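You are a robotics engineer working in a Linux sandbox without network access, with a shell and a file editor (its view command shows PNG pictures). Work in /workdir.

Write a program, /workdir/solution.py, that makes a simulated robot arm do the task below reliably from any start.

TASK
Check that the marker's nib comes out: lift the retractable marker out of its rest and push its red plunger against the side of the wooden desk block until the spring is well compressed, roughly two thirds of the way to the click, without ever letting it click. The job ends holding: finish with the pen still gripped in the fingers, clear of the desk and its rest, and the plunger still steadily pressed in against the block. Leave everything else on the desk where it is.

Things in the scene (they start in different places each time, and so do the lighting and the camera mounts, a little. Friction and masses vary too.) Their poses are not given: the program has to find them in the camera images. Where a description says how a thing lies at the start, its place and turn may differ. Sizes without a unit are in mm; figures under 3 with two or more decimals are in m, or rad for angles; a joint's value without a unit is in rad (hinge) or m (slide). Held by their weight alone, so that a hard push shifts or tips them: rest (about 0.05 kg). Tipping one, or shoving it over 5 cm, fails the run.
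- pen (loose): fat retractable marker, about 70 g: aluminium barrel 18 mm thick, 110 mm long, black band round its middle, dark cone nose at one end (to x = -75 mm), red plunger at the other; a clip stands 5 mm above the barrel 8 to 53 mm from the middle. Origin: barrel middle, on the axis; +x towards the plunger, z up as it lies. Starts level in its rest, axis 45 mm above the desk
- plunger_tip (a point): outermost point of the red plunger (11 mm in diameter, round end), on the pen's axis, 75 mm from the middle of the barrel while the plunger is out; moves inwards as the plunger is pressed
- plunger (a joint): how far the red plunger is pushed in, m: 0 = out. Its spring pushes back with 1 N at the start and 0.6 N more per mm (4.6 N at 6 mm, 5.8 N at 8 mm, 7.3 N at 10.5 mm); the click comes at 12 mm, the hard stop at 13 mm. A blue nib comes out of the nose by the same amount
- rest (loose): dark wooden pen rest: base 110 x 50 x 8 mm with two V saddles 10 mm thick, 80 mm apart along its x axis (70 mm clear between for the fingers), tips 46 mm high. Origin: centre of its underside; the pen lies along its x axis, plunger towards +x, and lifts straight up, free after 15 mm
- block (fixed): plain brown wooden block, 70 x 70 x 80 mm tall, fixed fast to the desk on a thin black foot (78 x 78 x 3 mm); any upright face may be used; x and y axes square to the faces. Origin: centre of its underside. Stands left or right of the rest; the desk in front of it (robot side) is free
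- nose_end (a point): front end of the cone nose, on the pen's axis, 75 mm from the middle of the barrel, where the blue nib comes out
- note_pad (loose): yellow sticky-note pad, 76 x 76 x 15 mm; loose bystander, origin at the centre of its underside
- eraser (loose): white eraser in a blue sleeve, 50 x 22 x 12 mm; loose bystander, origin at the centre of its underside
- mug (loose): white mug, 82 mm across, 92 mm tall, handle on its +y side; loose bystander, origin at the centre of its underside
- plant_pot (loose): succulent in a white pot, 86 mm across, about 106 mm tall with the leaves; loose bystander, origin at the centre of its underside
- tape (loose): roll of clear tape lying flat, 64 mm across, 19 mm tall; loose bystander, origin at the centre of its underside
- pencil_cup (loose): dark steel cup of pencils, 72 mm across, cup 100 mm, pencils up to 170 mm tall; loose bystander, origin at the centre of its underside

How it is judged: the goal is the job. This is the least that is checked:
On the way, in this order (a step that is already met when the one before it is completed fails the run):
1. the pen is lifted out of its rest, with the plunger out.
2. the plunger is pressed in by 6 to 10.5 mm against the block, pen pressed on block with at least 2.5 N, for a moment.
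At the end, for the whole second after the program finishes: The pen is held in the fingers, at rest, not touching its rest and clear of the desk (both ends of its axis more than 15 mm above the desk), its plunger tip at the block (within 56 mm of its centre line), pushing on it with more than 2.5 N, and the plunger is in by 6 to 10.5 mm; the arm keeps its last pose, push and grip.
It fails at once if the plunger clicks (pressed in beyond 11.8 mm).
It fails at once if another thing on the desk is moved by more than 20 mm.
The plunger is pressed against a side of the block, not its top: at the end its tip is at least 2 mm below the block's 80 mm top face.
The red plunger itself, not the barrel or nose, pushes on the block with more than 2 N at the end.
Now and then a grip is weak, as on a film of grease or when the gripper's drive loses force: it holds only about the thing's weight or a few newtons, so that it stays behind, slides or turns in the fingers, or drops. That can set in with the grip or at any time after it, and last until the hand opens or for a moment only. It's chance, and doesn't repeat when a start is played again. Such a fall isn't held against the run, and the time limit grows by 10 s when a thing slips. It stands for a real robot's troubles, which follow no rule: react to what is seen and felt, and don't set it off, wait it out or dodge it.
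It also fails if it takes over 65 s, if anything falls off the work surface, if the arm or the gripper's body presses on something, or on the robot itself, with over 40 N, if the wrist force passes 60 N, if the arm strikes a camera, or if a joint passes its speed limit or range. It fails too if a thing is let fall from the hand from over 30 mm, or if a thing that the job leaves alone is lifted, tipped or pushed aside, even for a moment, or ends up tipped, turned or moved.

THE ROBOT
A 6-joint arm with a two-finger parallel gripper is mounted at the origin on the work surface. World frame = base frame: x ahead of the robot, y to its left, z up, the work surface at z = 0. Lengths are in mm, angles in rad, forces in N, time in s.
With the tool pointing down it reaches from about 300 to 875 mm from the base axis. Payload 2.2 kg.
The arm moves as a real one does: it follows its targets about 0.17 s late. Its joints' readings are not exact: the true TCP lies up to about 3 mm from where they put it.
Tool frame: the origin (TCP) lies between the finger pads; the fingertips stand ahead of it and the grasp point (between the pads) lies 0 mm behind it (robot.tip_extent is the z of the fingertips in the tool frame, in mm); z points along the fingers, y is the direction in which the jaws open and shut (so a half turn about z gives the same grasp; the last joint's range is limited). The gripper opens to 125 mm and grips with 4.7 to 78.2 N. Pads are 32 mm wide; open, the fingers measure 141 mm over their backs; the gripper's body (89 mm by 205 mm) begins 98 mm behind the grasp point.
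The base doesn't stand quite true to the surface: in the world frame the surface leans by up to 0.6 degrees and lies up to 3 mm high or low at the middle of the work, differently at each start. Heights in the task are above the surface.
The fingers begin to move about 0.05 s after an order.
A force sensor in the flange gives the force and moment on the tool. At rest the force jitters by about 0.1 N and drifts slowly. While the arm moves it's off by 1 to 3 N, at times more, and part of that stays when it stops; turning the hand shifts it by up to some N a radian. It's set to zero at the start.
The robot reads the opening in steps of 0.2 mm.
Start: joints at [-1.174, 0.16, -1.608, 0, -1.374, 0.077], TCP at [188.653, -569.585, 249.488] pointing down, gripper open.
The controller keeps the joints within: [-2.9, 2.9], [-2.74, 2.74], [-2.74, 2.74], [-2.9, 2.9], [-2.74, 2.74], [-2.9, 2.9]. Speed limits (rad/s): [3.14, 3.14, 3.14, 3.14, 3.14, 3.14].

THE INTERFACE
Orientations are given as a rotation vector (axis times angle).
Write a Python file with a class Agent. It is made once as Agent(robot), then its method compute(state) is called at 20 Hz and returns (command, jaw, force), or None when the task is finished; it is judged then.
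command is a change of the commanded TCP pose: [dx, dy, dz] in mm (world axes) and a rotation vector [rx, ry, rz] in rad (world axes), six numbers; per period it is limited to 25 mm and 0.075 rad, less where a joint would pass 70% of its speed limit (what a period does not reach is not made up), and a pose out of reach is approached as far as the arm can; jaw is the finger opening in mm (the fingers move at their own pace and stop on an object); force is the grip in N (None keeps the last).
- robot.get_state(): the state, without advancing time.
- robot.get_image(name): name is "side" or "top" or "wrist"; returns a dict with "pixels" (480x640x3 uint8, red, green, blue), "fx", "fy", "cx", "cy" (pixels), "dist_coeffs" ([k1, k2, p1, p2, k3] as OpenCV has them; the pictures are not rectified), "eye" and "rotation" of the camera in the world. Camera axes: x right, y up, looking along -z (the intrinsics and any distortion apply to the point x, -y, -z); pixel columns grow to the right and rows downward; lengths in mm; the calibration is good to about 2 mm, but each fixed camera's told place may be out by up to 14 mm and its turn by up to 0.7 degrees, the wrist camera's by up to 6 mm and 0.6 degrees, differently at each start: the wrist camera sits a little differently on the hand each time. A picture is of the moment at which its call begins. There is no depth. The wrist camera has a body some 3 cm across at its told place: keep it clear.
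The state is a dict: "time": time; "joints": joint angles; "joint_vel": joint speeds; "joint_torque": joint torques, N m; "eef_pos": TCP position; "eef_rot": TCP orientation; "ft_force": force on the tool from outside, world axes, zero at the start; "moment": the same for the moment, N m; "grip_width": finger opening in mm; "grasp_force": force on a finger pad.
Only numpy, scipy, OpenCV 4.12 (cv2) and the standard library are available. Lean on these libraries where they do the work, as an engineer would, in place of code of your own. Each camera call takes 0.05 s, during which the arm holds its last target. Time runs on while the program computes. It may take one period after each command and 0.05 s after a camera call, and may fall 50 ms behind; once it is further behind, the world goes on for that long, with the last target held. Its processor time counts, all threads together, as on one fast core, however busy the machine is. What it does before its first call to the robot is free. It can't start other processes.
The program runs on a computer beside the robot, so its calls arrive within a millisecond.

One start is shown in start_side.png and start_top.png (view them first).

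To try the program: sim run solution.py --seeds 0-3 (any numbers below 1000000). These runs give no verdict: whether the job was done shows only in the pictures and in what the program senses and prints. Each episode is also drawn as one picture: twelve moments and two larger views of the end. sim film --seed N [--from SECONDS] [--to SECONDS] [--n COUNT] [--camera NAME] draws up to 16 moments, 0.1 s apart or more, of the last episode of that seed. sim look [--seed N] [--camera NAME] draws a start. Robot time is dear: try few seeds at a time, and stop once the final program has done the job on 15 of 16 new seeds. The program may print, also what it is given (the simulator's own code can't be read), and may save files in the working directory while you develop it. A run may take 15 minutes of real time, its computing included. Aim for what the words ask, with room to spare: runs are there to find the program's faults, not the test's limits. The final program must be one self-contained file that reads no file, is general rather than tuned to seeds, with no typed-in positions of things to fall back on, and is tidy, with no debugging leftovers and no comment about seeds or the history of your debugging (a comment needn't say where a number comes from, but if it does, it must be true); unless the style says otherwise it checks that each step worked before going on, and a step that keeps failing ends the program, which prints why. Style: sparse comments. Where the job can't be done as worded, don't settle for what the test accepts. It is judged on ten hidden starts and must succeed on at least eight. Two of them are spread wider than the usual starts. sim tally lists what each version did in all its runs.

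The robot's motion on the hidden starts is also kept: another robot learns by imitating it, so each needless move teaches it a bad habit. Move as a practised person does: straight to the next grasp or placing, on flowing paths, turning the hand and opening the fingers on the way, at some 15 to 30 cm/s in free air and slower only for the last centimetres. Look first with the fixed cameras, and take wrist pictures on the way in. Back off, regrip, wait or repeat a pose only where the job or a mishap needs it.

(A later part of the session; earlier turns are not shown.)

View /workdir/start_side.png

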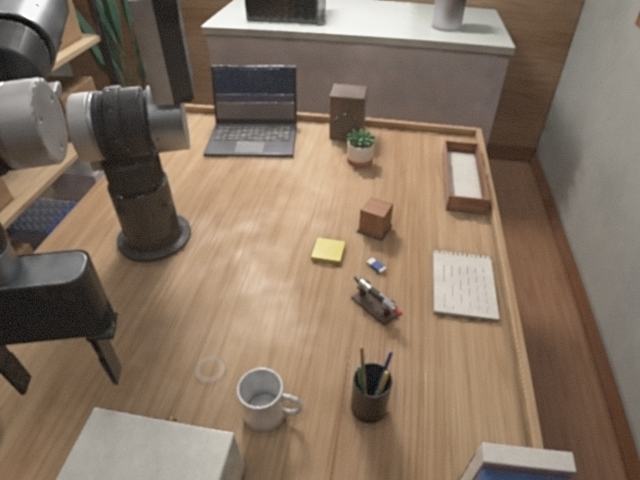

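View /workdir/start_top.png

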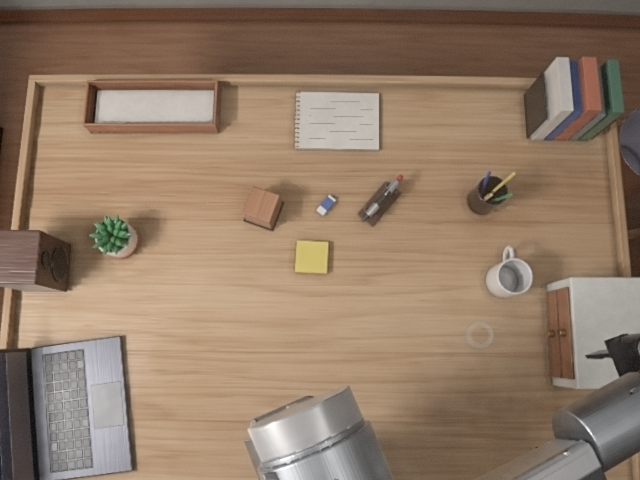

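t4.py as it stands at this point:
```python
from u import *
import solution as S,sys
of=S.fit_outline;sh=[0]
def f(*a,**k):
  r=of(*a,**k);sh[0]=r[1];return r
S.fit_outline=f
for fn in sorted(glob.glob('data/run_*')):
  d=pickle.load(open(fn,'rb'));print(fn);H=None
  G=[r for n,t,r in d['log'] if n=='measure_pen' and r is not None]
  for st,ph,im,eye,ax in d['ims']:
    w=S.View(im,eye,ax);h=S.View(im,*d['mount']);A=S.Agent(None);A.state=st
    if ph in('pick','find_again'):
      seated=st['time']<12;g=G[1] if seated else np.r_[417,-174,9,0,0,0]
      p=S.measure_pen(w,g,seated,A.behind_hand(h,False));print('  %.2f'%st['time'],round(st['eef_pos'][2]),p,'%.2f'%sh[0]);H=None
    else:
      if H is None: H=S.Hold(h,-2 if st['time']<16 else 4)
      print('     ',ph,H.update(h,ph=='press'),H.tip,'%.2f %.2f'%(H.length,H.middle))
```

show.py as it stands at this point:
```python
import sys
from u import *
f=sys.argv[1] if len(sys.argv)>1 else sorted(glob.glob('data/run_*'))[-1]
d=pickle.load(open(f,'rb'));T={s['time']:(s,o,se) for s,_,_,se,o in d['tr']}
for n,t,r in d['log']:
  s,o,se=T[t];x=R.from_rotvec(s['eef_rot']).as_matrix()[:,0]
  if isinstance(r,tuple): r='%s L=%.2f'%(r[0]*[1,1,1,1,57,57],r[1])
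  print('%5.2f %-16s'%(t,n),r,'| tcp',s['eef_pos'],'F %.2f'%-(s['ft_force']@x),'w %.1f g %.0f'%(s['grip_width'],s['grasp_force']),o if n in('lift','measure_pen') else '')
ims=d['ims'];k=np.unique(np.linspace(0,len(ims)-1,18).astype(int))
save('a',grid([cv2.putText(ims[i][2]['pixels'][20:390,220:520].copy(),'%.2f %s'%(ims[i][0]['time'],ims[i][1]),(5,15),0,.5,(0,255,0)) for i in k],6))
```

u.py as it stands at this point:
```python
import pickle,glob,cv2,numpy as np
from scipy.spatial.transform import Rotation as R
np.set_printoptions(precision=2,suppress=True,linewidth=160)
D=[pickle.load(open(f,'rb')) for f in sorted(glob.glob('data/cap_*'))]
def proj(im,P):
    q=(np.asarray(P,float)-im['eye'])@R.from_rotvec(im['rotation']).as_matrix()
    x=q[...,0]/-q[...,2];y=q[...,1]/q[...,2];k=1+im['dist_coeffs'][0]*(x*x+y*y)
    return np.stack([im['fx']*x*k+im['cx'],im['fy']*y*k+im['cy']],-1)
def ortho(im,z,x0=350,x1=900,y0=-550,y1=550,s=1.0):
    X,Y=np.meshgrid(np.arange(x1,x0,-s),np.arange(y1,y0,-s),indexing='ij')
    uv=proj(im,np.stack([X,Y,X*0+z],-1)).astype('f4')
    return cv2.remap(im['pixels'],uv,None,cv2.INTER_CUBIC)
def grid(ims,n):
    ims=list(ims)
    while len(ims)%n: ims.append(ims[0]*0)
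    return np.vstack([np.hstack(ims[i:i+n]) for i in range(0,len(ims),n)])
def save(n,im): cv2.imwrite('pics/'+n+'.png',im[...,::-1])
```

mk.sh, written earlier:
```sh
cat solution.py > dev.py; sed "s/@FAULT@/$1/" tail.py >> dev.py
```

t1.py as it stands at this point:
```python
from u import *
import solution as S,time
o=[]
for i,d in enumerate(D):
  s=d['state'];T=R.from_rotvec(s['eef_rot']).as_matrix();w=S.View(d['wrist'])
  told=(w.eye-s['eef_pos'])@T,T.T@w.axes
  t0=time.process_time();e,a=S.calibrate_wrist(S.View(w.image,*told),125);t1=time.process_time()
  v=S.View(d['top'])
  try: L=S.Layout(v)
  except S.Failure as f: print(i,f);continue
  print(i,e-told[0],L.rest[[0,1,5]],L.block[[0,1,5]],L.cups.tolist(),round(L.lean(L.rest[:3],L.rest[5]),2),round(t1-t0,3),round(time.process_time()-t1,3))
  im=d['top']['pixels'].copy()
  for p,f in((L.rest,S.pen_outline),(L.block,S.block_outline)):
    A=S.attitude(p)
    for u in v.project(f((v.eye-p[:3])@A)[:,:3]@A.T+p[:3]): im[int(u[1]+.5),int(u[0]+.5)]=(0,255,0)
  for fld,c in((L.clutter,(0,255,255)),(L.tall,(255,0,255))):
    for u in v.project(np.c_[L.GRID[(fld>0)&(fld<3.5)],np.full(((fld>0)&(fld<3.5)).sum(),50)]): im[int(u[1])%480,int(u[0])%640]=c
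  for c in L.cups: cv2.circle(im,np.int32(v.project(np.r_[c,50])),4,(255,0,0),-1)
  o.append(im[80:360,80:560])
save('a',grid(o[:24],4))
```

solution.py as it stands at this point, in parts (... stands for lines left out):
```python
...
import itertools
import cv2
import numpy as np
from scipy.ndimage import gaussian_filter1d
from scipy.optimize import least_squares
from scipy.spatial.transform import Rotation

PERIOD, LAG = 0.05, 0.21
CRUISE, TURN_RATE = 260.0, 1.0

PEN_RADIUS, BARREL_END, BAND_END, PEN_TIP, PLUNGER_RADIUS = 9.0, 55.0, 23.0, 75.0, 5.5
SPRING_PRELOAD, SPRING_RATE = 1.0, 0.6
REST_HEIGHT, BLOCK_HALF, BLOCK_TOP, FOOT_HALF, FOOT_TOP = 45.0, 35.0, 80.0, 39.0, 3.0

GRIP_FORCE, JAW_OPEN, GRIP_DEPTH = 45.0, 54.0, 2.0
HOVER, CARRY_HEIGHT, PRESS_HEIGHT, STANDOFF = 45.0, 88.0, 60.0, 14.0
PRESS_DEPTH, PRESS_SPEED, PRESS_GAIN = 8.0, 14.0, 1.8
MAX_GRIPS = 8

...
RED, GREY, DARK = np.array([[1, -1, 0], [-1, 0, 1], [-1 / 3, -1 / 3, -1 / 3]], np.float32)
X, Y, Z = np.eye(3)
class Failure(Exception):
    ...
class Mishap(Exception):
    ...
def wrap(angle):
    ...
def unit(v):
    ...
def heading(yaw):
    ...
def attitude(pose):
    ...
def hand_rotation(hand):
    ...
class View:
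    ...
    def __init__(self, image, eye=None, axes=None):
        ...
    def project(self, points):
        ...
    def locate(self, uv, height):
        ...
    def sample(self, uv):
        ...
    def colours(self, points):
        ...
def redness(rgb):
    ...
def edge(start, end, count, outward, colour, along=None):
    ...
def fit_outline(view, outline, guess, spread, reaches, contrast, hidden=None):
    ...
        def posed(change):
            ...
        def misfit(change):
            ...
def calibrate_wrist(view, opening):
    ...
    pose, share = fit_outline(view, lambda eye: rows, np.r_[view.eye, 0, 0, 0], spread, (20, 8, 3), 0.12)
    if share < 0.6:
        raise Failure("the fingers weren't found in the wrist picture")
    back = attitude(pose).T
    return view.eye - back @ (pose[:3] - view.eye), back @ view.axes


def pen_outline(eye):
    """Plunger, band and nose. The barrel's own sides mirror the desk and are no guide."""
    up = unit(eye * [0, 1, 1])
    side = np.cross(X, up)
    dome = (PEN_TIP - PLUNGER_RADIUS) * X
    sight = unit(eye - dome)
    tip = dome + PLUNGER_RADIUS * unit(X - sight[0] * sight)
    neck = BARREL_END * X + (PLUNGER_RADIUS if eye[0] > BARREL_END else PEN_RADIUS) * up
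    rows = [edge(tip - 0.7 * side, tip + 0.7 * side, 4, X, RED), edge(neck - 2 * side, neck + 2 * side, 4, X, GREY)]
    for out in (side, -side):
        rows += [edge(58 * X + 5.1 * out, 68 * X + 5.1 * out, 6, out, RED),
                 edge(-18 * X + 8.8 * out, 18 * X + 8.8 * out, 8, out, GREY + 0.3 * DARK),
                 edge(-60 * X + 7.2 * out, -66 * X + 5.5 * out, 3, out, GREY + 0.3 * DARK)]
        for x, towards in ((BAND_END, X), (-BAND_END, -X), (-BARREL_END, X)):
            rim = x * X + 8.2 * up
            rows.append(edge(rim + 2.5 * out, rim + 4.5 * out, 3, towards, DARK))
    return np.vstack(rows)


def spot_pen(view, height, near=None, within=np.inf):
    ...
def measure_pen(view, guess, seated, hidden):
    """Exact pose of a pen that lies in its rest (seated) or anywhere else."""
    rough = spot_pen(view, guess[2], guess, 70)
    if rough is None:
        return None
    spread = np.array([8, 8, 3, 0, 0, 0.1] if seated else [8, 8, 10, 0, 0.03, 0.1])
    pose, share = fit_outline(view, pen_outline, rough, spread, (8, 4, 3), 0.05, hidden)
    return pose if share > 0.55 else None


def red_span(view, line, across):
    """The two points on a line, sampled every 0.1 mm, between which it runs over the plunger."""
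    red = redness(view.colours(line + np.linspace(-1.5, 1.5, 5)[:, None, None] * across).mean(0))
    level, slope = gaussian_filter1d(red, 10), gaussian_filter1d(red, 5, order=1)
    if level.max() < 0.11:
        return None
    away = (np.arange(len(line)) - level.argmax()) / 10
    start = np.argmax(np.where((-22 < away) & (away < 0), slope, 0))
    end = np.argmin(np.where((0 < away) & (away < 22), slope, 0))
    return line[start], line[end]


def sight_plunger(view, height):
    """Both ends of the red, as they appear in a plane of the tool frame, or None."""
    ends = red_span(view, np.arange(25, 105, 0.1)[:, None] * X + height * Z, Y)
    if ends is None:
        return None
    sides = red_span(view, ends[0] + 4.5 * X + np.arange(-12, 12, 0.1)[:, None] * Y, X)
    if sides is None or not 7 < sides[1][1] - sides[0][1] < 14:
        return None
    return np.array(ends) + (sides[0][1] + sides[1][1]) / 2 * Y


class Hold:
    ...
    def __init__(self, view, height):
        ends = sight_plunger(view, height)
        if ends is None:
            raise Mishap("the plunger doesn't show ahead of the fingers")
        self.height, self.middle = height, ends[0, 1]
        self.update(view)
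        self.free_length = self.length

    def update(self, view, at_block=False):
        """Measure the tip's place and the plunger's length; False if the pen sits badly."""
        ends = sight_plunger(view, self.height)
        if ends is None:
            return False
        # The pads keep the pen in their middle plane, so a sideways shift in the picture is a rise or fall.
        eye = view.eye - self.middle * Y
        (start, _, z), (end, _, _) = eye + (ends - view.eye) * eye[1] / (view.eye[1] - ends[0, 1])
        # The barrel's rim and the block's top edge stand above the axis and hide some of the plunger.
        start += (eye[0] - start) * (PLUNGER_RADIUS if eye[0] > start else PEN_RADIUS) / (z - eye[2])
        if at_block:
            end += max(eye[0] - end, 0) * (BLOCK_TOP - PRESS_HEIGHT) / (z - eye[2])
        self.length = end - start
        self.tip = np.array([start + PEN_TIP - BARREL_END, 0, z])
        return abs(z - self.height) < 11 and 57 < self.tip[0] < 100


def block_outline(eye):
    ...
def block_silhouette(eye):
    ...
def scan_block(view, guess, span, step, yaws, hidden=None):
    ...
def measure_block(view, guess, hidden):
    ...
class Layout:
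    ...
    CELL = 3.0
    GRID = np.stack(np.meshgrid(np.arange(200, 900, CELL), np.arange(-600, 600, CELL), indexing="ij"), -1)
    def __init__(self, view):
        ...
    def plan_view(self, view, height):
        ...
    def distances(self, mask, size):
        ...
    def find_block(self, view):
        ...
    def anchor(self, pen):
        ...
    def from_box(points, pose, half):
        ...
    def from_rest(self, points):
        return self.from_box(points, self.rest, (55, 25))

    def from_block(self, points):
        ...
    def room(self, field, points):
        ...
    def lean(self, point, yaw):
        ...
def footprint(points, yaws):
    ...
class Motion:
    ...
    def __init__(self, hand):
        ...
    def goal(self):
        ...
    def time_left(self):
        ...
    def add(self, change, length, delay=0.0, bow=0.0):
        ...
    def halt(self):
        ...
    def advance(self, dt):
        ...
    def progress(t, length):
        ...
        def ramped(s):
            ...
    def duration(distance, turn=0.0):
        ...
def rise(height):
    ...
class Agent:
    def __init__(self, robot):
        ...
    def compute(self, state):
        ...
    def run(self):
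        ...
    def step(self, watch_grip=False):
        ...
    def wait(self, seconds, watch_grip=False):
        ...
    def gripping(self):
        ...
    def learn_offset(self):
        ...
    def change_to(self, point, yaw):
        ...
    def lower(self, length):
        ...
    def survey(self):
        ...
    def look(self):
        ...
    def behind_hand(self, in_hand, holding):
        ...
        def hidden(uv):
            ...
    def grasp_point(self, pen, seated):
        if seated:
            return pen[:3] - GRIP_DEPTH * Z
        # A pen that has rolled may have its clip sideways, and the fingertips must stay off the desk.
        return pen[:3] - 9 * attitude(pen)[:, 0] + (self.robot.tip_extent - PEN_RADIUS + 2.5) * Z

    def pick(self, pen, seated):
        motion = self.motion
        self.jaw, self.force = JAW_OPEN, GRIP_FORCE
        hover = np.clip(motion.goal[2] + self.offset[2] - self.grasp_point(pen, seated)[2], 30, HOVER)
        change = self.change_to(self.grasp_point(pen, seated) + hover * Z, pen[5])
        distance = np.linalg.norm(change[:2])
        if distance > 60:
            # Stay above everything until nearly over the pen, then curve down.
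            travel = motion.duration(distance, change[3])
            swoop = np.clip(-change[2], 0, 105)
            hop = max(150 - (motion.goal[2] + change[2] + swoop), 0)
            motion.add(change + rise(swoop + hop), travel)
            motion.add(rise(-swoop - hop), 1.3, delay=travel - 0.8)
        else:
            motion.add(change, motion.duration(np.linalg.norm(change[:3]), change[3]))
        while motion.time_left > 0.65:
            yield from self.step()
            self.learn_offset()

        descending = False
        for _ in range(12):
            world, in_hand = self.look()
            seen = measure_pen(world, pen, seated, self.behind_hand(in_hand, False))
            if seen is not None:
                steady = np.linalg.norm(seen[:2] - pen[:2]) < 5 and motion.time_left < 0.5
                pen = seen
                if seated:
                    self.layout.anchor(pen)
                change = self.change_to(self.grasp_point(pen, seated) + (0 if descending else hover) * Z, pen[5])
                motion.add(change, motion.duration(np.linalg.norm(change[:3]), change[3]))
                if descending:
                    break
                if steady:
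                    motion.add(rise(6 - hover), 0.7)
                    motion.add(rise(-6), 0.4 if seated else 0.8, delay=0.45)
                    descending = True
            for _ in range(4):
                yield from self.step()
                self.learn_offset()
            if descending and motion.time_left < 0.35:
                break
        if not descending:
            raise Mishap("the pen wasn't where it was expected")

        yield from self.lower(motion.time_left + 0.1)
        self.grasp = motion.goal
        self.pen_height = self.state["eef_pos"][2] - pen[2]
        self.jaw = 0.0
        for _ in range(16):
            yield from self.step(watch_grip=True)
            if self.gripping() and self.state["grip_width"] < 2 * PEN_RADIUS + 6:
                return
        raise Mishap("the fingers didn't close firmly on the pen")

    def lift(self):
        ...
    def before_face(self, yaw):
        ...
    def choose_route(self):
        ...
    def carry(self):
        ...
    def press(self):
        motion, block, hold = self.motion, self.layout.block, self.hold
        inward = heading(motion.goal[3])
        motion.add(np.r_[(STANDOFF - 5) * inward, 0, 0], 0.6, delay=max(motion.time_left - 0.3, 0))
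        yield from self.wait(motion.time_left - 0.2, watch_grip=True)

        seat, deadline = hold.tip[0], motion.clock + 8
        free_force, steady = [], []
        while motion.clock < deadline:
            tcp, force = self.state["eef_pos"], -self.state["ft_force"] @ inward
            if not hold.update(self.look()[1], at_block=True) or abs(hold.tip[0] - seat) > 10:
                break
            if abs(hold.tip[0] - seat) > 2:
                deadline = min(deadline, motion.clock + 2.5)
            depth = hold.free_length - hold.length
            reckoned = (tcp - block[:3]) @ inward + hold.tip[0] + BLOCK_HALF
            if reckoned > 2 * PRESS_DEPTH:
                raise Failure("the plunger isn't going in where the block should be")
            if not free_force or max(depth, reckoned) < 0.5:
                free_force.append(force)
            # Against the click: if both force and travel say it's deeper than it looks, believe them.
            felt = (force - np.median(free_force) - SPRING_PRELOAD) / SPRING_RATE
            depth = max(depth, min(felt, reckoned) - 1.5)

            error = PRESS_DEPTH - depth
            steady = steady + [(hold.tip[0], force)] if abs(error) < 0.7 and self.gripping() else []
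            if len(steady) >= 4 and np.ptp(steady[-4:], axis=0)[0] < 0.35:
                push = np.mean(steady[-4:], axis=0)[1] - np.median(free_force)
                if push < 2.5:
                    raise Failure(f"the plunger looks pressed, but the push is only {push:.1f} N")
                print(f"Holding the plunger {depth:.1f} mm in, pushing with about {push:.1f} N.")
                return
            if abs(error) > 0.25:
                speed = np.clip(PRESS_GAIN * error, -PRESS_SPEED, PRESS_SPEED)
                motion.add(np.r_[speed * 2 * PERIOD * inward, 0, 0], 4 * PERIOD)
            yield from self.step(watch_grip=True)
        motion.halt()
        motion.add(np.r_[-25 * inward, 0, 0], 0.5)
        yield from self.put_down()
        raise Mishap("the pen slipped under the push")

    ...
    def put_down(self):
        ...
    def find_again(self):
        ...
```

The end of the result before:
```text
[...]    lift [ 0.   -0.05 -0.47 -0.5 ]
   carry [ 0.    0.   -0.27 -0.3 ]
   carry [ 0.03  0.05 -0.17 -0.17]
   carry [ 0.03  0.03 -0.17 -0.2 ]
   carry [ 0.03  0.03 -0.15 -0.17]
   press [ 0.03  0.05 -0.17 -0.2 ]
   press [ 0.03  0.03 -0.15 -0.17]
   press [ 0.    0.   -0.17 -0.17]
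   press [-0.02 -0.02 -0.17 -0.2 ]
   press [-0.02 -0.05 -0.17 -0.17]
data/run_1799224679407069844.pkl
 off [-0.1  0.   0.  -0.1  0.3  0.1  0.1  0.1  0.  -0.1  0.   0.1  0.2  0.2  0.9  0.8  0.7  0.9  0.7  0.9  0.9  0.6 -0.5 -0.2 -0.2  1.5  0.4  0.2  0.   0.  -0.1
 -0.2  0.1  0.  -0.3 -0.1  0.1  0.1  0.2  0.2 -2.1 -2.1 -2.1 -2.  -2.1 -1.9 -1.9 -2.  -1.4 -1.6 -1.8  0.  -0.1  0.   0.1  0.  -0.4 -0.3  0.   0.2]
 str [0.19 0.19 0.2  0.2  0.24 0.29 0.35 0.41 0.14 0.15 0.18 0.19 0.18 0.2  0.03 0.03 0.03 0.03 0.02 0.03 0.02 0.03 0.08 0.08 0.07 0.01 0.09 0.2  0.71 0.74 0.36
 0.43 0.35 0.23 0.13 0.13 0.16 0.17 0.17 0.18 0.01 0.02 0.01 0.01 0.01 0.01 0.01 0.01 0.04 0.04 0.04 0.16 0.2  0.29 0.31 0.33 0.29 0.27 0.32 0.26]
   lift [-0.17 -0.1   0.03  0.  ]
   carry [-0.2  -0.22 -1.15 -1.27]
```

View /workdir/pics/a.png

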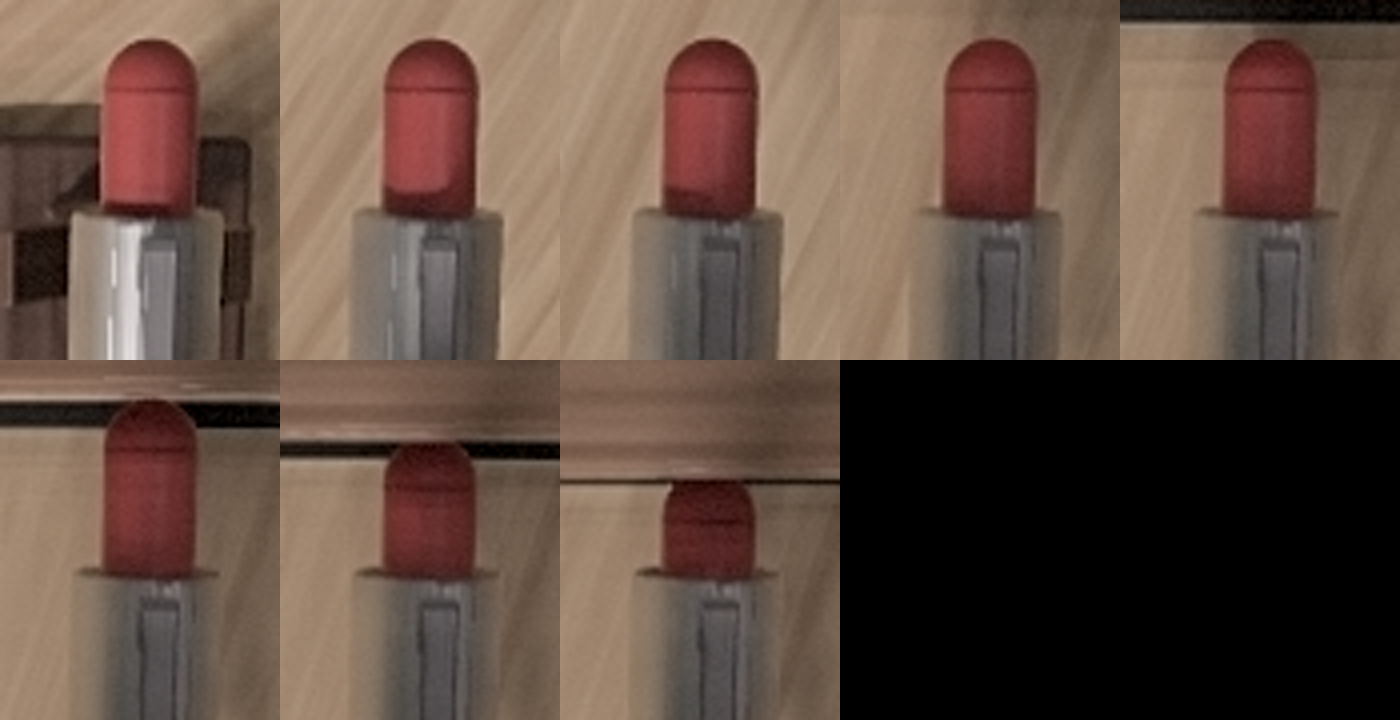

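```bash
cd /workdir; python3 - <<'E'
s=open('solution.py').read()
def rep(a,b):
    global s
    assert s.count(a)==1,a
    s=s.replace(a,b)
rep('''def pen_outline(eye):
    """Plunger, band and nose. The barrel's own sides mirror the desk and are no guide."""''','''def pen_outline(eye, seated):
    """Plunger, band, nose and the rest's base. The barrel's own sides mirror the desk and are no guide."""''')
rep('''                 edge(-18 * X + 8.8 * out, 18 * X + 8.8 * out, 8, out, GREY + 0.3 * DARK),
''','')
rep('''        for x, towards in ((BAND''','''        if seated:
            base = np.sign(out[1]) * REST_HALF[1] * Y + (REST_BASE - REST_HEIGHT) * Z
            rows.append(edge(base - 30 * X, base + 45 * X, 6, out, DARK))
        else:
            rows.append(edge(-18 * X + 8.8 * out, 18 * X + 8.8 * out, 8, out, GREY + 0.3 * DARK))
        for x, towards in ((BAND''')
rep("rim + 2.5 * out, rim + 4.5 * out","rim + 3.5 * out, rim + 5 * out")
rep("fit_outline(view, pen_outline, rough","fit_outline(view, lambda eye: pen_outline(eye, seated), rough")
rep("REST_HEIGHT, BLOCK_HALF, BLOCK_TOP, FOOT_HALF, FOOT_TOP = 45.0, 35.0","REST_HEIGHT, REST_BASE, REST_HALF = 45.0, 8.0, (55.0, 25.0)\nBLOCK_HALF, BLOCK_TOP, FOOT_HALF, FOOT_TOP = 35.0")
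rep("self.rest, (55, 25))","self.rest, REST_HALF)")
rep("def red_span(view, line, across):","def red_span(view, line, across, measure):")
rep("red = redness(view.colours(line +","red = measure(view.colours(line +")
rep("height * Z, Y)","height * Z, Y, redness)")
rep("[:, None] * Y, X)","[:, None] * Y, X, lambda rgb: rgb @ RED)")
open('solution.py','w').write(s)
E
sed -i 's/(L.rest,S.pen_outline)/(L.rest,lambda e:S.pen_outline(e,True))/' t1.py
python3 t4.py | awk '!/press/ || ++n%3==1' | head -70
```

```text
data/run_1799224610559172043.pkl
  3.21 165 [547.46 -61.93  45.48   0.     0.     0.61] 0.96
  3.46 128 [547.49 -61.6   45.46   0.     0.     0.61] 0.96
  3.71 95 [547.69 -61.46  45.43   0.     0.     0.6 ] 0.98
  3.96 86 [547.89 -61.55  45.58   0.     0.     0.61] 0.96
      lift True [71.27  0.   -2.  ] 20.33 0.45
      carry True [71.37  0.   -2.  ] 20.13 0.45
      carry True [71.42  0.   -2.36] 19.99 0.45
      press True [71.26  0.   -1.27] 21.98 0.45
      press True [71.42  0.   -2.36] 21.58 0.45
      press True [71.57  0.   -3.45] 17.02 0.45
      press True [71.62  0.   -3.81] 13.89 0.45
      press True [71.72  0.   -3.81] 12.82 0.45
data/run_1799224655325372909.pkl
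  3.02 163 [ 569.37 -146.52   42.5     0.      0.      0.18] 0.96
  3.27 126 [ 569.48 -146.56   42.58    0.      0.      0.18] 0.95
  3.52 94 [ 569.64 -146.39   42.93    0.      0.      0.18] 0.94
      lift True [75.43  0.   -2.  ] 19.87 -0.20
      carry True [75.58  0.   -2.48] 19.82 -0.20
      carry True [75.79  0.   -3.43] 19.33 -0.20
      press True [75.84  0.   -3.91] 20.12 -0.20
      press True [75.9   0.   -4.38] 21.80 -0.20
      press True [75.9   0.   -4.38] 19.00 -0.20
      press True [75.9   0.   -4.38] 15.55 -0.20
      press True [75.9   0.   -4.38] 12.81 -0.20
      press True [75.95  0.   -4.85] 11.89 -0.20
data/run_1799224656755234810.pkl
  3.85 165 [555.87 153.25  40.36   0.     0.    -0.68] 0.98
  4.10 129 [556.1  153.31  40.42   0.     0.    -0.69] 0.96
  4.35 92 [556.27 153.52  40.79   0.     0.    -0.69] 0.98
      lift True [74.76  0.   -2.  ] 19.94 0.55
      carry True [74.6   0.   -2.39] 20.09 0.55
      carry True [74.51  0.   -2.39] 20.19 0.55
      carry True [74.6   0.   -2.39] 20.19 0.55
      press True [74.51  0.   -2.39] 20.29 0.55
      press True [74.6   0.   -2.39] 21.19 0.55
      press True [74.51  0.   -2.39] 18.46 0.55
      press True [74.51  0.   -2.39] 14.53 0.55
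      press True [74.47  0.   -2.  ] 11.96 0.55
      press True [74.47  0.   -2.  ] 11.52 0.55
data/run_1799224657679583437.pkl
  4.45 166 [532.29 325.21  44.54   0.     0.    -0.65] 0.98
  4.70 131 [532.44 325.16  45.23   0.     0.    -0.65] 1.00
  4.95 96 [532.48 325.39  45.21   0.     0.    -0.65] 1.00
      lift True [73.96  0.   -2.  ] 19.84 -0.05
      carry True [74.32  0.   -2.77] 19.47 -0.05
      carry True [74.41  0.   -2.77] 19.47 -0.05
      carry True [74.32  0.   -2.77] 19.57 -0.05
      carry True [74.32  0.   -2.77] 19.57 -0.05
      press True [74.32  0.   -2.77] 19.47 -0.05
      press True [74.32  0.   -2.77] 19.47 -0.05
      press True [74.32  0.   -2.77] 17.38 -0.05
      press True [74.19  0.   -2.39] 14.01 -0.05
      press True [74.16  0.   -2.  ] 11.88 -0.05
      press True [74.19  0.   -2.39] 11.41 -0.05
data/run_1799224679407069844.pkl
  4.51 162 [530.94 318.81  43.25   0.     0.     0.21] 0.95
  4.76 126 [531.09 319.02  43.24   0.     0.     0.2 ] 0.95
  5.01 94 [530.96 318.92  42.95   0.     0.     0.21] 1.00
  7.01 79 [530.2  316.94  42.94   0.     0.     0.21] 0.96
  7.01 79 [530.28 316.96  43.08   0.     0.     0.21] 0.98
  7.31 80 [530.15 316.91  42.66   0.     0.     0.21] 0.98
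  7.56 84 [530.24 316.87  43.05   0.     0.     0.21] 0.96
  9.51 79 [528.24 314.83  43.17   0.     0.     0.22] 0.98
  9.51 79 [528.15 314.81  42.99   0.     0.     0.21] 0.98
  9.81 81 [528.2  314.73  43.13   0.     0.     0.22] 0.96
  10.06 84 [528.15 314.79  42.97   0.     0.     0.21] 0.98
      lift True [74.93  0.   -2.  ] 19.77 -0.10
      carry True [74.62  0.   -1.03] 19.97 -0.10
  16.86 60 [ 420.17 -173.19    8.2     0.      0.01   -1.13] 0.80
```

```bash
cd /workdir; python3 - <<'E'
s=open('solution.py').read()
def rep(a,b):
    global s
    assert s.count(a)==1,a
    s=s.replace(a,b)
rep("""        self.update(view)
        self.free_length = self.length
""","""        if not self.update(view) or abs(self.depth) > 2.5:
            raise Mishap("the plunger doesn't look right in the fingers")
""")
rep("        self.length = end - start\n","        self.depth = PEN_TIP - BARREL_END - (end - start)\n")
rep("the plunger's length; False","how far the plunger is in; False")
rep("            depth = hold.free_length - hold.length\n","            depth = hold.depth\n")
open('solution.py','w').write(s)
E
sed -i 's/h.length/h.depth/; s/ L %.2f/ d %.2f/' tail.py
: > out.txt; for p in "drop 2" "pressdrop 4" "weak 6"; do set -- $p; sh mk.sh $1; sim run dev.py --seeds $2 | tee -a out.txt; done;  for f in $(grep -o 'data/run.*' out.txt); do python3 show.py $f | awk '!/held/ || /False/|| ++n%4==1' | cut -c1-150; echo; done
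```

```text
seed 2: ran (22.9 s, 0.1 s of it while the program computed)
  peaks (forces smoothed over 0.04 s; joint_speed as a share of its limit): {'wrist_N': 47.5, 'joint_speed': 0.18}
  printed:
    6.0 s: the pen left the fingers; gripping again.
    8.1 s: the pen left the fingers; gripping again.
    10.2 s: the pen left the fingers; gripping again.
    12.3 s: the pen left the fingers; gripping again.
    14.4 s: the pen left the fingers; gripping again.
    16.5 s: the pen left the fingers; gripping again.
    18.6 s: the pen left the fingers; gripping again.
    20.7 s: the pen left the fingers; gripping again.
    Stopped: no sound grip on the pen in 8 tries.
    data/run_1799224849191409012.pkl
seed 2 drawn, picture: /workdir/pics/film_33_2.png
1 run
seed 4: ran (15.2 s, 0.1 s of it while the program computed)
  peaks (forces smoothed over 0.04 s; joint_speed as a share of its limit): {'wrist_N': 5.94, 'joint_speed': 0.2}
  printed:
    8.3 s: the pen left the fingers; gripping again.
    Holding the plunger 8.1 mm in, pushing with about 5.9 N.
    data/run_1799224866397026450.pkl
seed 4 drawn, picture: /workdir/pics/film_34_4.png
1 run
seed 6: ran (22.0 s, 0.15 s of it while the program computed)
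  peaks (forces smoothed over 0.04 s; joint_speed as a share of its limit): {'wrist_N': 5.75, 'joint_speed': 0.21}
  printed:
    6.2 s: the pen didn't come up firm and level; gripping again.
    14.7 s: the pen slipped under the push; gripping again.
    Holding the plunger 8.0 mm in, pushing with about 5.7 N.
    data/run_1799224888306089467.pkl
seed 6 drawn, picture: /workdir/pics/film_35_6.png
1 run
 0.00 pick             [ 189.49 -568.98  249.28] | tcp [ 189.49 -568.98  249.28] F -0.00 w 125.0 g 0 
 2.55 measure_pen      [ 530.69 -276.11   38.72    0.      0.     -0.58] | tcp [ 539.65 -281.14  163.84] F 1.30 w 54.1 g 0 [0.05 0.45 0.33]
 2.80 measure_pen      [ 530.62 -275.97   38.76    0.      0.     -0.59] | tcp [ 547.89 -276.67  126.44] F -0.40 w 54.1 g 0 [-0.07  0.08  0.63]
 3.05 measure_pen      [ 530.96 -275.81   39.46    0.      0.     -0.59] | tcp [ 534.65 -276.88   91.8 ] F -0.41 w 54.1 g 0 [-0.    0.03  0.86]
 4.00 lift             [ 530.39 -276.92   37.25] | tcp [ 530.39 -276.92   37.25] F 0.16 w 17.3 g 45 [-0.    0.03  0.86]
 4.05 held             True tip [75.27  0.   -1.81] h -1.8 d 0.07 mid 0.30 | tcp [ 530.28 -276.82   37.11] F -0.01 w 17.3 g 45 
 4.50 carry            [ 529.05 -276.17   58.11] | tcp [ 529.05 -276.17   58.11] F 2.34 w 17.3 g 45 
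 6.00 find_again       [459.56 -26.67  83.67] | tcp [459.56 -26.67  83.67] F 0.49 w 9.1 g 0 
 6.50 measure_pen      None | tcp [454.38  12.24  82.48] F 0.56 w 54.1 g 0 [-0.    0.03  0.86]
 6.50 measure_pen      [498.66 -23.56   5.6    0.    -0.02  -0.38] | tcp [454.38  12.24  82.48] F 0.56 w 54.1 g 0 [-0.    0.03  0.86]
 6.50 pick             [454.38  12.24  82.48] | tcp [454.38  12.24  82.48] F 0.56 w 54.1 g 0 
 6.65 measure_pen      [498.72 -23.4    5.5    0.    -0.01  -0.37] | tcp [454.3   12.14  82.06] F 0.56 w 54.1 g 0 [-0.15 -0.15  0.77]
 6.90 measure_pen      [498.9  -23.61   5.71   0.    -0.02  -0.37] | tcp [460.19   6.99  76.32] F 1.21 w 54.1 g 0 [-0.52 -0.21  0.38]
 7.15 measure_pen      [498.69 -23.56   5.47   0.    -0.01  -0.37] | tcp [480.55 -11.79  60.43] F -2.03 w 54.1 g 0 [-0.65 -0.2   0.3 ]
 8.10 find_again       [490.49 -20.58  25.48] | tcp [490.49 -20.58  25.48] F 0.02 w 10.8 g 0 
 8.95 measure_pen      None | tcp [491.25 -20.58  57.82] F 0.56 w 54.1 g 0 [-0.65 -0.2   0.3 ]
 8.95 measure_pen      [498.35 -23.4    6.5    0.    -0.02  -0.37] | tcp [491.25 -20.58  57.82] F 0.56 w 54.1 g 0 [-0.65 -0.2   0.3 ]
 8.95 pick             [491.25 -20.58  57.82] | tcp [491.25 -20.58  57.82] F 0.56 w 54.1 g 0 
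 8.95 measure_pen      [498.42 -23.08   6.04   0.    -0.02  -0.38] | tcp [491.25 -20.58  57.82] F 0.56 w 54.1 g 0 [-0.65 -0.2   0.3 ]
 9.25 measure_pen      [498.49 -23.26   6.26   0.    -0.02  -0.38] | tcp [490.3  -20.61  58.32] F 0.56 w 54.1 g 0 [-0.73 -0.29  0.24]
10.20 find_again       [490.01 -20.68  25.14] | tcp [490.01 -20.68  25.14] F 0.39 w 10.8 g 0 
11.05 measure_pen      None | tcp [491.19 -20.14  57.9 ] F 0.37 w 54.1 g 0 [-0.73 -0.29  0.24]
11.05 measure_pen      [498.54 -23.35   6.07   0.    -0.02  -0.38] | tcp [491.19 -20.14  57.9 ] F 0.37 w 54.1 g 0 [-0.73 -0.29  0.24]
11.05 pick             [491.19 -20.14  57.9 ] | tcp [491.19 -20.14  57.9 ] F 0.37 w 54.1 g 0 
11.05 measure_pen      [498.6  -23.22   5.92   0.    -0.02  -0.39] | tcp [491.19 -20.14  57.9 ] F 0.37 w 54.1 g 0 [-0.73 -0.29  0.24]
11.35 measure_pen      [498.63 -23.25   5.8    0.    -0.01  -0.39] | tcp [490.22 -20.17  58.34] F 0.96 w 54.1 g 0 [-0.78 -0.35  0.2 ]
12.30 find_again       [490.2  -20.1   25.11] | tcp [490.2  -20.1   25.11] F 0.21 w 10.8 g 0 
13.15 measure_pen      None | tcp [491.46 -19.98  57.97] F -0.05 w 54.1 g 0 [-0.78 -0.35  0.2 ]
13.15 measure_pen      [498.9  -23.09   6.18   0.    -0.01  -0.4 ] | tcp [491.46 -19.98  57.97] F -0.05 w 54.1 g 0 [-0.78 -0.35  0.2 ]
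13.15 pick             [491.46 -19.98  57.97] | tcp [491.46 -19.98  57.97] F -0.05 w 54.1 g 0 
13.15 measure_pen      [498.89 -23.1    6.11   0.    -0.02  -0.4 ] | tcp [491.46 -19.98  57.97] F -0.05 w 54.1 g 0 [-0.78 -0.35  0.2 ]
13.45 measure_pen      [498.93 -23.13   5.88   0.    -0.02  -0.4 ] | tcp [490.46 -20.01  58.41] F 1.30 w 54.1 g 0 [-0.81 -0.39  0.17]
14.40 find_again       [490.6  -19.83  25.18] | tcp [490.6  -19.83  25.18] F 0.13 w 10.8 g 0 
15.25 measure_pen      None | tcp [491.8  -19.6   57.98] F 0.73 w 54.1 g 0 [-0.81 -0.39  0.17]
15.25 measure_pen      [499.25 -22.84   6.44   0.    -0.01  -0.41] | tcp [491.8  -19.6   57.98] F 0.73 w 54.1 g 0 [-0.81 -0.39  0.17]
15.25 pick             [491.8  -19.6   57.98] | tcp [491.8  -19.6   57.98] F 0.73 w 54.1 g 0 
15.25 measure_pen      [499.18 -22.86   6.     0.    -0.01  -0.41] | tcp [491.8  -19.6   57.98] F 0.73 w 54.1 g 0 [-0.81 -0.39  0.17]
15.55 measure_pen      [499.24 -22.89   5.9    0.    -0.02  -0.41] | tcp [490.81 -19.63  58.41] F 0.77 w 54.1 g 0 [-0.84 -0.39  0.15]
16.50 find_again       [491.04 -19.81  25.26] | tcp [491.04 -19.81  25.26] F -0.20 w 10.8 g 0 
17.35 measure_pen      None | tcp [492.18 -19.36  58.01] F 0.81 w 54.1 g 0 [-0.84 -0.39  0.15]
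17.35 measure_pen      [499.27 -22.95   6.1    0.    -0.01  -0.42] | tcp [492.18 -19.36  58.01] F 0.81 w 54.1 g 0 [-0.84 -0.39  0.15]
17.35 pick             [492.18 -19.36  58.01] | tcp [492.18 -19.36  58.01] F 0.81 w 54.1 g 0 
17.35 measure_pen      [499.32 -22.97   6.26   0.    -0.02  -0.42] | tcp [492.18 -19.36  58.01] F 0.81 w 54.1 g 0 [-0.84 -0.39  0.15]
17.65 measure_pen      [499.35 -22.94   5.99   0.    -0.01  -0.42] | tcp [491.18 -19.4   58.49] F 0.39 w 54.1 g 0 [-0.85 -0.41  0.14]
18.60 find_again       [491.13 -19.3   25.26] | tcp [491.13 -19.3   25.26] F 0.59 w 10.8 g 0 
19.45 measure_pen      None | tcp [492.29 -19.21  57.99] F 0.28 w 54.1 g 0 [-0.85 -0.41  0.14]
19.45 measure_pen      [499.71 -22.69   6.53   0.    -0.02  -0.43] | tcp [492.29 -19.21  57.99] F 0.28 w 54.1 g 0 [-0.85 -0.41  0.14]
19.45 pick             [492.29 -19.21  57.99] | tcp [492.29 -19.21  57.99] F 0.28 w 54.1 g 0 
19.45 measure_pen      [499.6  -22.65   6.     0.    -0.01  -0.43] | tcp [492.29 -19.21  57.99] F 0.28 w 54.1 g 0 [-0.85 -0.41  0.14]
19.75 measure_pen      [499.74 -22.63   5.98   0.    -0.02  -0.43] | tcp [491.31 -19.26  58.43] F 1.10 w 54.1 g 0 [-0.88 -0.41  0.12]
20.70 find_again       [491.67 -19.48  25.34] | tcp [491.67 -19.48  25.34] F 0.33 w 10.8 g 0 
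21.55 measure_pen      None | tcp [492.78 -18.98  58.04] F 0.16 w 54.1 g 0 [-0.88 -0.41  0.12]
21.55 measure_pen      [499.74 -22.6    6.04   0.    -0.01  -0.44] | tcp [492.78 -18.98  58.04] F 0.16 w 54.1 g 0 [-0.88 -0.41  0.12]

 0.00 pick             [ 189.15 -568.49  245.5 ] | tcp [ 189.15 -568.49  245.5 ] F -0.00 w 125.0 g 0 
 3.15 measure_pen      [ 635.7  -130.2    45.07    0.      0.     -0.45] | tcp [ 615.77 -133.13  167.42] F -2.53 w 54.1 g 0 [-0.16  0.34  3.32]
 3.40 measure_pen      [ 635.87 -130.11   45.11    0.      0.     -0.45] | tcp [ 627.94 -127.75  131.78] F -3.99 w 54.1 g 0 [-0.12 -0.05  3.76]
 3.65 measure_pen      [ 635.99 -130.08   45.      0.      0.     -0.44] | tcp [ 633.68 -130.52   96.11] F -2.74 w 54.1 g 0 [-0.49 -0.11  3.84]
 4.60 lift             [ 636.39 -131.22   43.64] | tcp [ 636.39 -131.22   43.64] F -2.75 w 17.3 g 45 [-0.49 -0.11  3.84]
 4.65 held             True tip [74.51  0.   -0.93] h -0.9 d 0.21 mid 0.10 | tcp [ 636.34 -131.14   43.55] F -2.53 w 17.3 g 45 
 5.10 carry            [ 634.97 -130.92   64.32] | tcp [ 634.97 -130.92   64.32] F -2.56 w 17.3 g 45 
 6.45 measure_block    [624.12 153.14   0.     0.     0.    -0.  ] | tcp [491.79  49.97  89.49] F -3.08 w 17.3 g 45 
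 6.75 measure_block    [624.72 152.84   0.     0.     0.     0.  ] | tcp [490.08 110.62  82.13] F -2.80 w 17.3 g 45 
 6.75 press            [490.08 110.62  82.13] | tcp [490.08 110.62  82.13] F -2.80 w 17.3 g 45 
 7.25 held             True tip [74.18  0.   -0.52] h -0.9 d -0.32 mid 0.10 | tcp [504.08 151.02  59.85] F -3.70 w 17.3 g 45 
 7.65 held             True tip [74.18  0.   -0.52] h -0.9 d -1.43 mid 0.10 | tcp [513.39 152.23  59.67] F -3.58 w 17.3 g 45 
 8.05 held             True tip [74.18  0.   -0.52] h -0.9 d 1.18 mid 0.10 | tcp [517.69 151.69  59.29] F -2.14 w 17.3 g 45 
 8.15 held             False tip [55.37  0.   28.72] h -0.9 d -1.09 mid 0.10 | tcp [520.67 151.82  59.97] F -4.15 w 24.6 g 0 
 8.15 put_down         [520.67 151.82  59.97] | tcp [520.67 151.82  59.97] F -4.15 w 24.6 g 0 
 8.35 find_again       [522.04 151.75  59.86] | tcp [522.04 151.75  59.86] F -3.81 w 9.1 g 0 
 8.95 measure_pen      None | tcp [507.42 151.48  62.92] F -4.16 w 54.1 g 0 [-0.49 -0.11  3.84]
 8.95 measure_pen      [500.9  151.07  10.12   0.     0.01   0.01] | tcp [507.42 151.48  62.92] F -4.16 w 54.1 g 0 [-0.49 -0.11  3.84]
 8.95 pick             [507.42 151.48  62.92] | tcp [507.42 151.48  62.92] F -4.16 w 54.1 g 0 
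 8.95 measure_pen      [500.84 150.97  10.01   0.     0.01   0.01] | tcp [507.42 151.48  62.92] F -4.16 w 54.1 g 0 [-0.49 -0.11  3.84]
 9.25 measure_pen      [500.86 151.14  10.1    0.     0.01   0.01] | tcp [506.71 151.72  64.18] F -5.09 w 54.1 g 0 [-0.52 -0.46  3.78]
10.60 lift             [492.02 150.52  14.98] | tcp [492.02 150.52  14.98] F -3.77 w 17.3 g 45 [-0.52 -0.46  3.78]
11.25 carry            [492.4  150.74  60.1 ] | tcp [492.4  150.74  60.1 ] F -3.75 w 17.3 g 45 
11.35 measure_block    [625.07 153.37   0.     0.     0.     0.  ] | tcp [493.12 151.04  73.88] F -2.62 w 17.3 g 45 
11.65 held             True tip [84.33  0.    2.39] h 5.0 d 0.38 mid -0.35 | tcp [479.18 151.32  79.43] F -4.09 w 17.3 g 45 
11.65 measure_block    [625.05 153.39   0.     0.     0.     0.01] | tcp [479.18 151.32  79.43] F -4.09 w 17.3 g 45 
11.65 press            [479.18 151.32  79.43] | tcp [479.18 151.32  79.43] F -4.09 w 17.3 g 45 
12.45 held             True tip [84.33  0.    2.39] h 5.0 d -0.31 mid -0.35 | tcp [501.99 152.52  62.63] F -3.54 w 17.3 g 45 
12.85 held             True tip [84.33  0.    2.39] h 5.0 d 0.28 mid -0.35 | tcp [506.57 152.11  62.36] F -1.92 w 17.3 g 45 
13.25 held             True tip [84.24  0.    2.39] h 5.0 d 4.83 mid -0.35 | tcp [511.41 152.04  62.16] F 0.44 w 17.3 g 45 
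13.65 held             True tip [84.24  0.    2.39] h 5.0 d 7.79 mid -0.35 | tcp [514.19 152.02  62.12] F 2.10 w 17.3 g 45 

 0.00 pick             [ 187.46 -564.47  243.84] | tcp [ 187.46 -564.47  243.84] F -0.00 w 125.0 g 0 
 3.09 measure_pen      [ 589.92 -109.31   43.99    0.      0.     -0.17] | tcp [ 585.77 -124.87  167.94] F 2.99 w 54.1 g 0 [ 1.   -2.91  4.64]
 3.34 measure_pen      [ 590.09 -109.2    44.27    0.      0.     -0.17] | tcp [ 594.99 -118.09  131.49] F 2.94 w 54.1 g 0 [ 1.12 -3.46  5.14]
 3.59 measure_pen      [ 590.36 -109.04   44.62    0.      0.     -0.17] | tcp [ 591.82 -112.82   97.29] F 3.92 w 54.1 g 0 [ 1.2  -4.03  5.62]
 4.54 lift             [ 590.76 -110.18   43.09] | tcp [ 590.76 -110.18   43.09] F 4.04 w 17.3 g 45 [ 1.2  -4.03  5.62]
 4.59 held             True tip [74.58  0.   -1.1 ] h -1.1 d 0.18 mid -0.00 | tcp [ 590.67 -110.11   42.99] F 4.14 w 17.3 g 45 
 6.19 find_again       [ 590.6 -110.1   43.1] | tcp [ 590.6 -110.1   43.1] F 4.42 w 17.6 g 16 
 6.89 measure_pen      [ 590.27 -109.92   44.76    0.      0.     -0.17] | tcp [ 590.71 -110.12   60.63] F 3.83 w 54.1 g 0 [ 1.2  -4.03  5.62]
 6.89 pick             [ 590.71 -110.12   60.63] | tcp [ 590.71 -110.12   60.63] F 3.83 w 54.1 g 0 
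 6.89 measure_pen      [ 590.17 -110.02   44.68    0.      0.     -0.17] | tcp [ 590.71 -110.12   60.63] F 3.83 w 54.1 g 0 [ 1.2  -4.03  5.62]
 7.19 measure_pen      [ 590.18 -109.95   44.64    0.      0.     -0.17] | tcp [ 589.92 -110.04   64.4 ] F 4.10 w 54.1 g 0 [ 1.14 -4.33  5.48]
 8.14 lift             [ 590.52 -110.78   43.13] | tcp [ 590.52 -110.78   43.13] F 4.49 w 17.3 g 45 [ 1.14 -4.33  5.48]
 8.64 carry            [ 589.33 -110.6    64.21] | tcp [ 589.33 -110.6    64.21] F 4.24 w 17.3 g 45 
10.14 held             True tip [74.58  0.   -1.28] h -1.3 d 0.08 mid -0.00 | tcp [395.34  69.63  89.28] F 4.32 w 17.3 g 45 
10.14 measure_block    [503.11 216.12  -0.36   0.     0.     0.28] | tcp [395.34  69.63  89.28] F 4.32 w 17.3 g 45 
10.44 measure_block    [503.89 215.67  -0.36   0.     0.     0.28] | tcp [380.5  132.59  82.27] F 5.87 w 17.3 g 45 
10.44 press            [380.5  132.59  82.27] | tcp [380.5  132.59  82.27] F 5.87 w 17.3 g 45 
11.14 held             True tip [74.56  0.   -2.01] h -1.3 d -0.14 mid -0.00 | tcp [392.68 182.92  58.81] F 5.46 w 18.0 g 1 
11.54 held             True tip [74.56  0.   -2.01] h -1.3 d -0.04 mid -0.00 | tcp [399.01 184.46  58.55] F 5.73 w 18.0 g 1 
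11.94 held             True tip [73.12  0.   -1.28] h -1.3 d 2.27 mid -0.00 | tcp [403.16 185.51  58.07] F 9.00 w 18.0 g 2 
12.34 held             True tip [67.06  0.   -1.65] h -1.3 d 1.91 mid -0.00 | tcp [408.55 187.26  58.45] F 8.05 w 18.0 g 1 
12.64 put_down         [411.8  188.22  58.47] | tcp [411.8  188.22  58.47] F 8.10 w 18.0 g 1 
14.74 find_again       [370.95 176.3   15.14] | tcp [370.95 176.3   15.14] F 5.74 w 17.8 g 10 
15.69 measure_pen      None | tcp [371.47 176.86  62.06] F 5.18 w 54.1 g 0 [ 1.14 -4.33  5.48]
15.69 measure_pen      [359.59 172.36  11.69   0.    -0.     0.29] | tcp [371.47 176.86  62.06] F 5.18 w 54.1 g 0 [ 1.14 -4.33  5.48]
15.69 pick             [371.47 176.86  62.06] | tcp [371.47 176.86  62.06] F 5.18 w 54.1 g 0 
15.69 measure_pen      [359.48 172.34  11.42   0.     0.     0.29] | tcp [371.47 176.86  62.06] F 5.18 w 54.1 g 0 [ 1.14 -4.33  5.48]
15.99 measure_pen      [359.61 172.34  11.64   0.    -0.     0.29] | tcp [369.84 176.11  64.05] F 4.22 w 54.1 g 0 [ 1.18 -4.49  5.45]
17.34 lift             [351.16 169.12  16.39] | tcp [351.16 169.12  16.39] F 5.60 w 17.3 g 45 [ 1.18 -4.49  5.45]
17.39 held             True tip [84.57  0.    4.86] h 4.9 d 0.27 mid -0.10 | tcp [351.15 169.15  16.39] F 5.31 w 17.3 g 45 
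17.99 carry            [350.81 169.09  60.37] | tcp [350.81 169.09  60.37] F 5.97 w 17.3 g 45 
18.09 measure_block    [504.54 215.91  -0.36   0.     0.     0.28] | tcp [351.53 169.55  73.63] F 5.52 w 17.3 g 45 
18.39 measure_block    [504.81 215.12  -0.36   0.     0.     0.28] | tcp [345.01 167.96  80.86] F 6.02 w 17.3 g 45 
18.39 press            [345.01 167.96  80.86] | tcp [345.01 167.96  80.86] F 6.02 w 17.3 g 45 
18.89 held             True tip [84.59  0.    4.48] h 4.9 d 0.31 mid -0.10 | tcp [376.92 177.76  62.9 ] F 6.31 w 17.3 g 45 
19.29 held             True tip [84.59  0.    4.48] h 4.9 d 0.31 mid -0.10 | tcp [387.17 180.55  63.98] F 5.82 w 17.3 g 45 
19.69 held             True tip [84.61  0.    4.1 ] h 4.9 d 1.94 mid -0.10 | tcp [391.8  181.66  63.59] F 7.83 w 17.3 g 45 
20.09 held             True tip [84.51  0.    4.1 ] h 4.9 d 6.23 mid -0.10 | tcp [396.04 182.9   63.5 ] F 10.39 w 17.3 g 45 
20.49 held             True tip [84.51  0.    4.1 ] h 4.9 d 7.92 mid -0.10 | tcp [397.79 183.42  63.48] F 11.58 w 17.3 g 45
```

```bash
cd /workdir; python3 show.py data/run_1799224849191409012.pkl >/dev/null; python3 -c "
from u import *
d=pickle.load(open('data/run_1799224849191409012.pkl','rb'))
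save('a',grid([m[2]['pixels'][:400] for m in d['ims'][5:11]],3))
for s,p,c,se,o in d['tr']:
  if 7<s['time']<8.2: print('%.2f'%s['time'],p,s['eef_pos'],se[2],s['ft_force'],s['grip_width'],round(s['grasp_force'],1))
"
```

View /workdir/pics/a.png

```text
7.05 pick [470.62  -3.36  67.75] 51.24361174779496 [-2.03  2.21  0.37] 54.053999999999995 0.0
7.10 pick [475.43  -7.03  64.55] 46.20814302717319 [-0.32  2.91  1.43] 54.053999999999995 0.0
7.15 pick [480.55 -11.79  60.43] 35.17310308583872 [2.18 0.09 1.39] 54.053999999999995 0.0
7.25 pick [486.04 -17.72  51.07] 29.66896822627554 [ 0.54  0.17 -0.15] 54.053999999999995 0.0
7.30 pick [486.93 -19.29  47.12] 24.688565873653094 [-0.8   0.33  1.17] 54.053999999999995 0.0
7.35 pick [489.41 -19.86  42.59] 20.659768008804775 [-0.21  2.12  1.08] 54.053999999999995 0.0
7.40 pick [490.39 -20.52  36.77] 17.783596506799427 [ 0.18  0.69 -0.02] 54.053999999999995 0.0
7.45 pick [490.3  -20.58  31.17] 16.01690595080479 [-0.35  0.75 -0.68] 54.053999999999995 0.0
7.50 pick [490.91 -20.63  26.6 ] 15.086773930321616 [ 0.48  1.06 -0.21] 54.053999999999995 0.0
7.55 pick [491.41 -20.69  24.42] 25.6198821608642 [-7.19  1.69 13.09] 54.053999999999995 4.4
7.60 pick [492.73 -20.79  24.23] 25.6198821608642 [-9.27  0.86 43.29] 54.053999999999995 21.4
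7.65 pick [492.72 -20.78  24.2 ] 25.6198821608642 [-10.59   1.17  42.8 ] 54.053999999999995 21.4
7.70 pick [492.62 -20.75  24.33] 25.6198821608642 [-4.76  0.86 20.86] 54.053999999999995 10.5
7.75 pick [492.52 -20.73  24.46] 25.6198821608642 [-1.2  -0.25  3.33] 54.053999999999995 1.9
7.80 pick [492.32 -20.5   24.69] 25.6198821608642 [-0.56  1.23 -0.23] 54.053999999999995 0.0
7.85 pick [492.09 -20.5   25.2 ] 25.6198821608642 [-0.54  1.02  0.03] 54.053999999999995 0.0
7.90 pick [491.82 -20.59  25.43] 25.6198821608642 [-0.54  0.75 -0.18] 54.053999999999995 0.0
7.95 pick [491.23 -20.55  25.42] 25.6198821608642 [-0.43  1.03  0.08] 47.97 0.0
8.00 pick [490.8  -20.6   25.38] 25.6198821608642 [0.2  0.82 0.1 ] 36.972 0.0
8.05 pick [490.59 -20.62  25.41] 25.6198821608642 [0.15 0.99 0.06] 24.101999999999997 0.0
8.10 find_again [490.49 -20.58  25.48] 25.6198821608642 [0.32 0.86 0.57] 10.764 0.0
8.15 find_again [490.42 -20.73  25.83] 25.6198821608642 [-0.86  0.47  7.46] 3.9779999999999998 7.4
```

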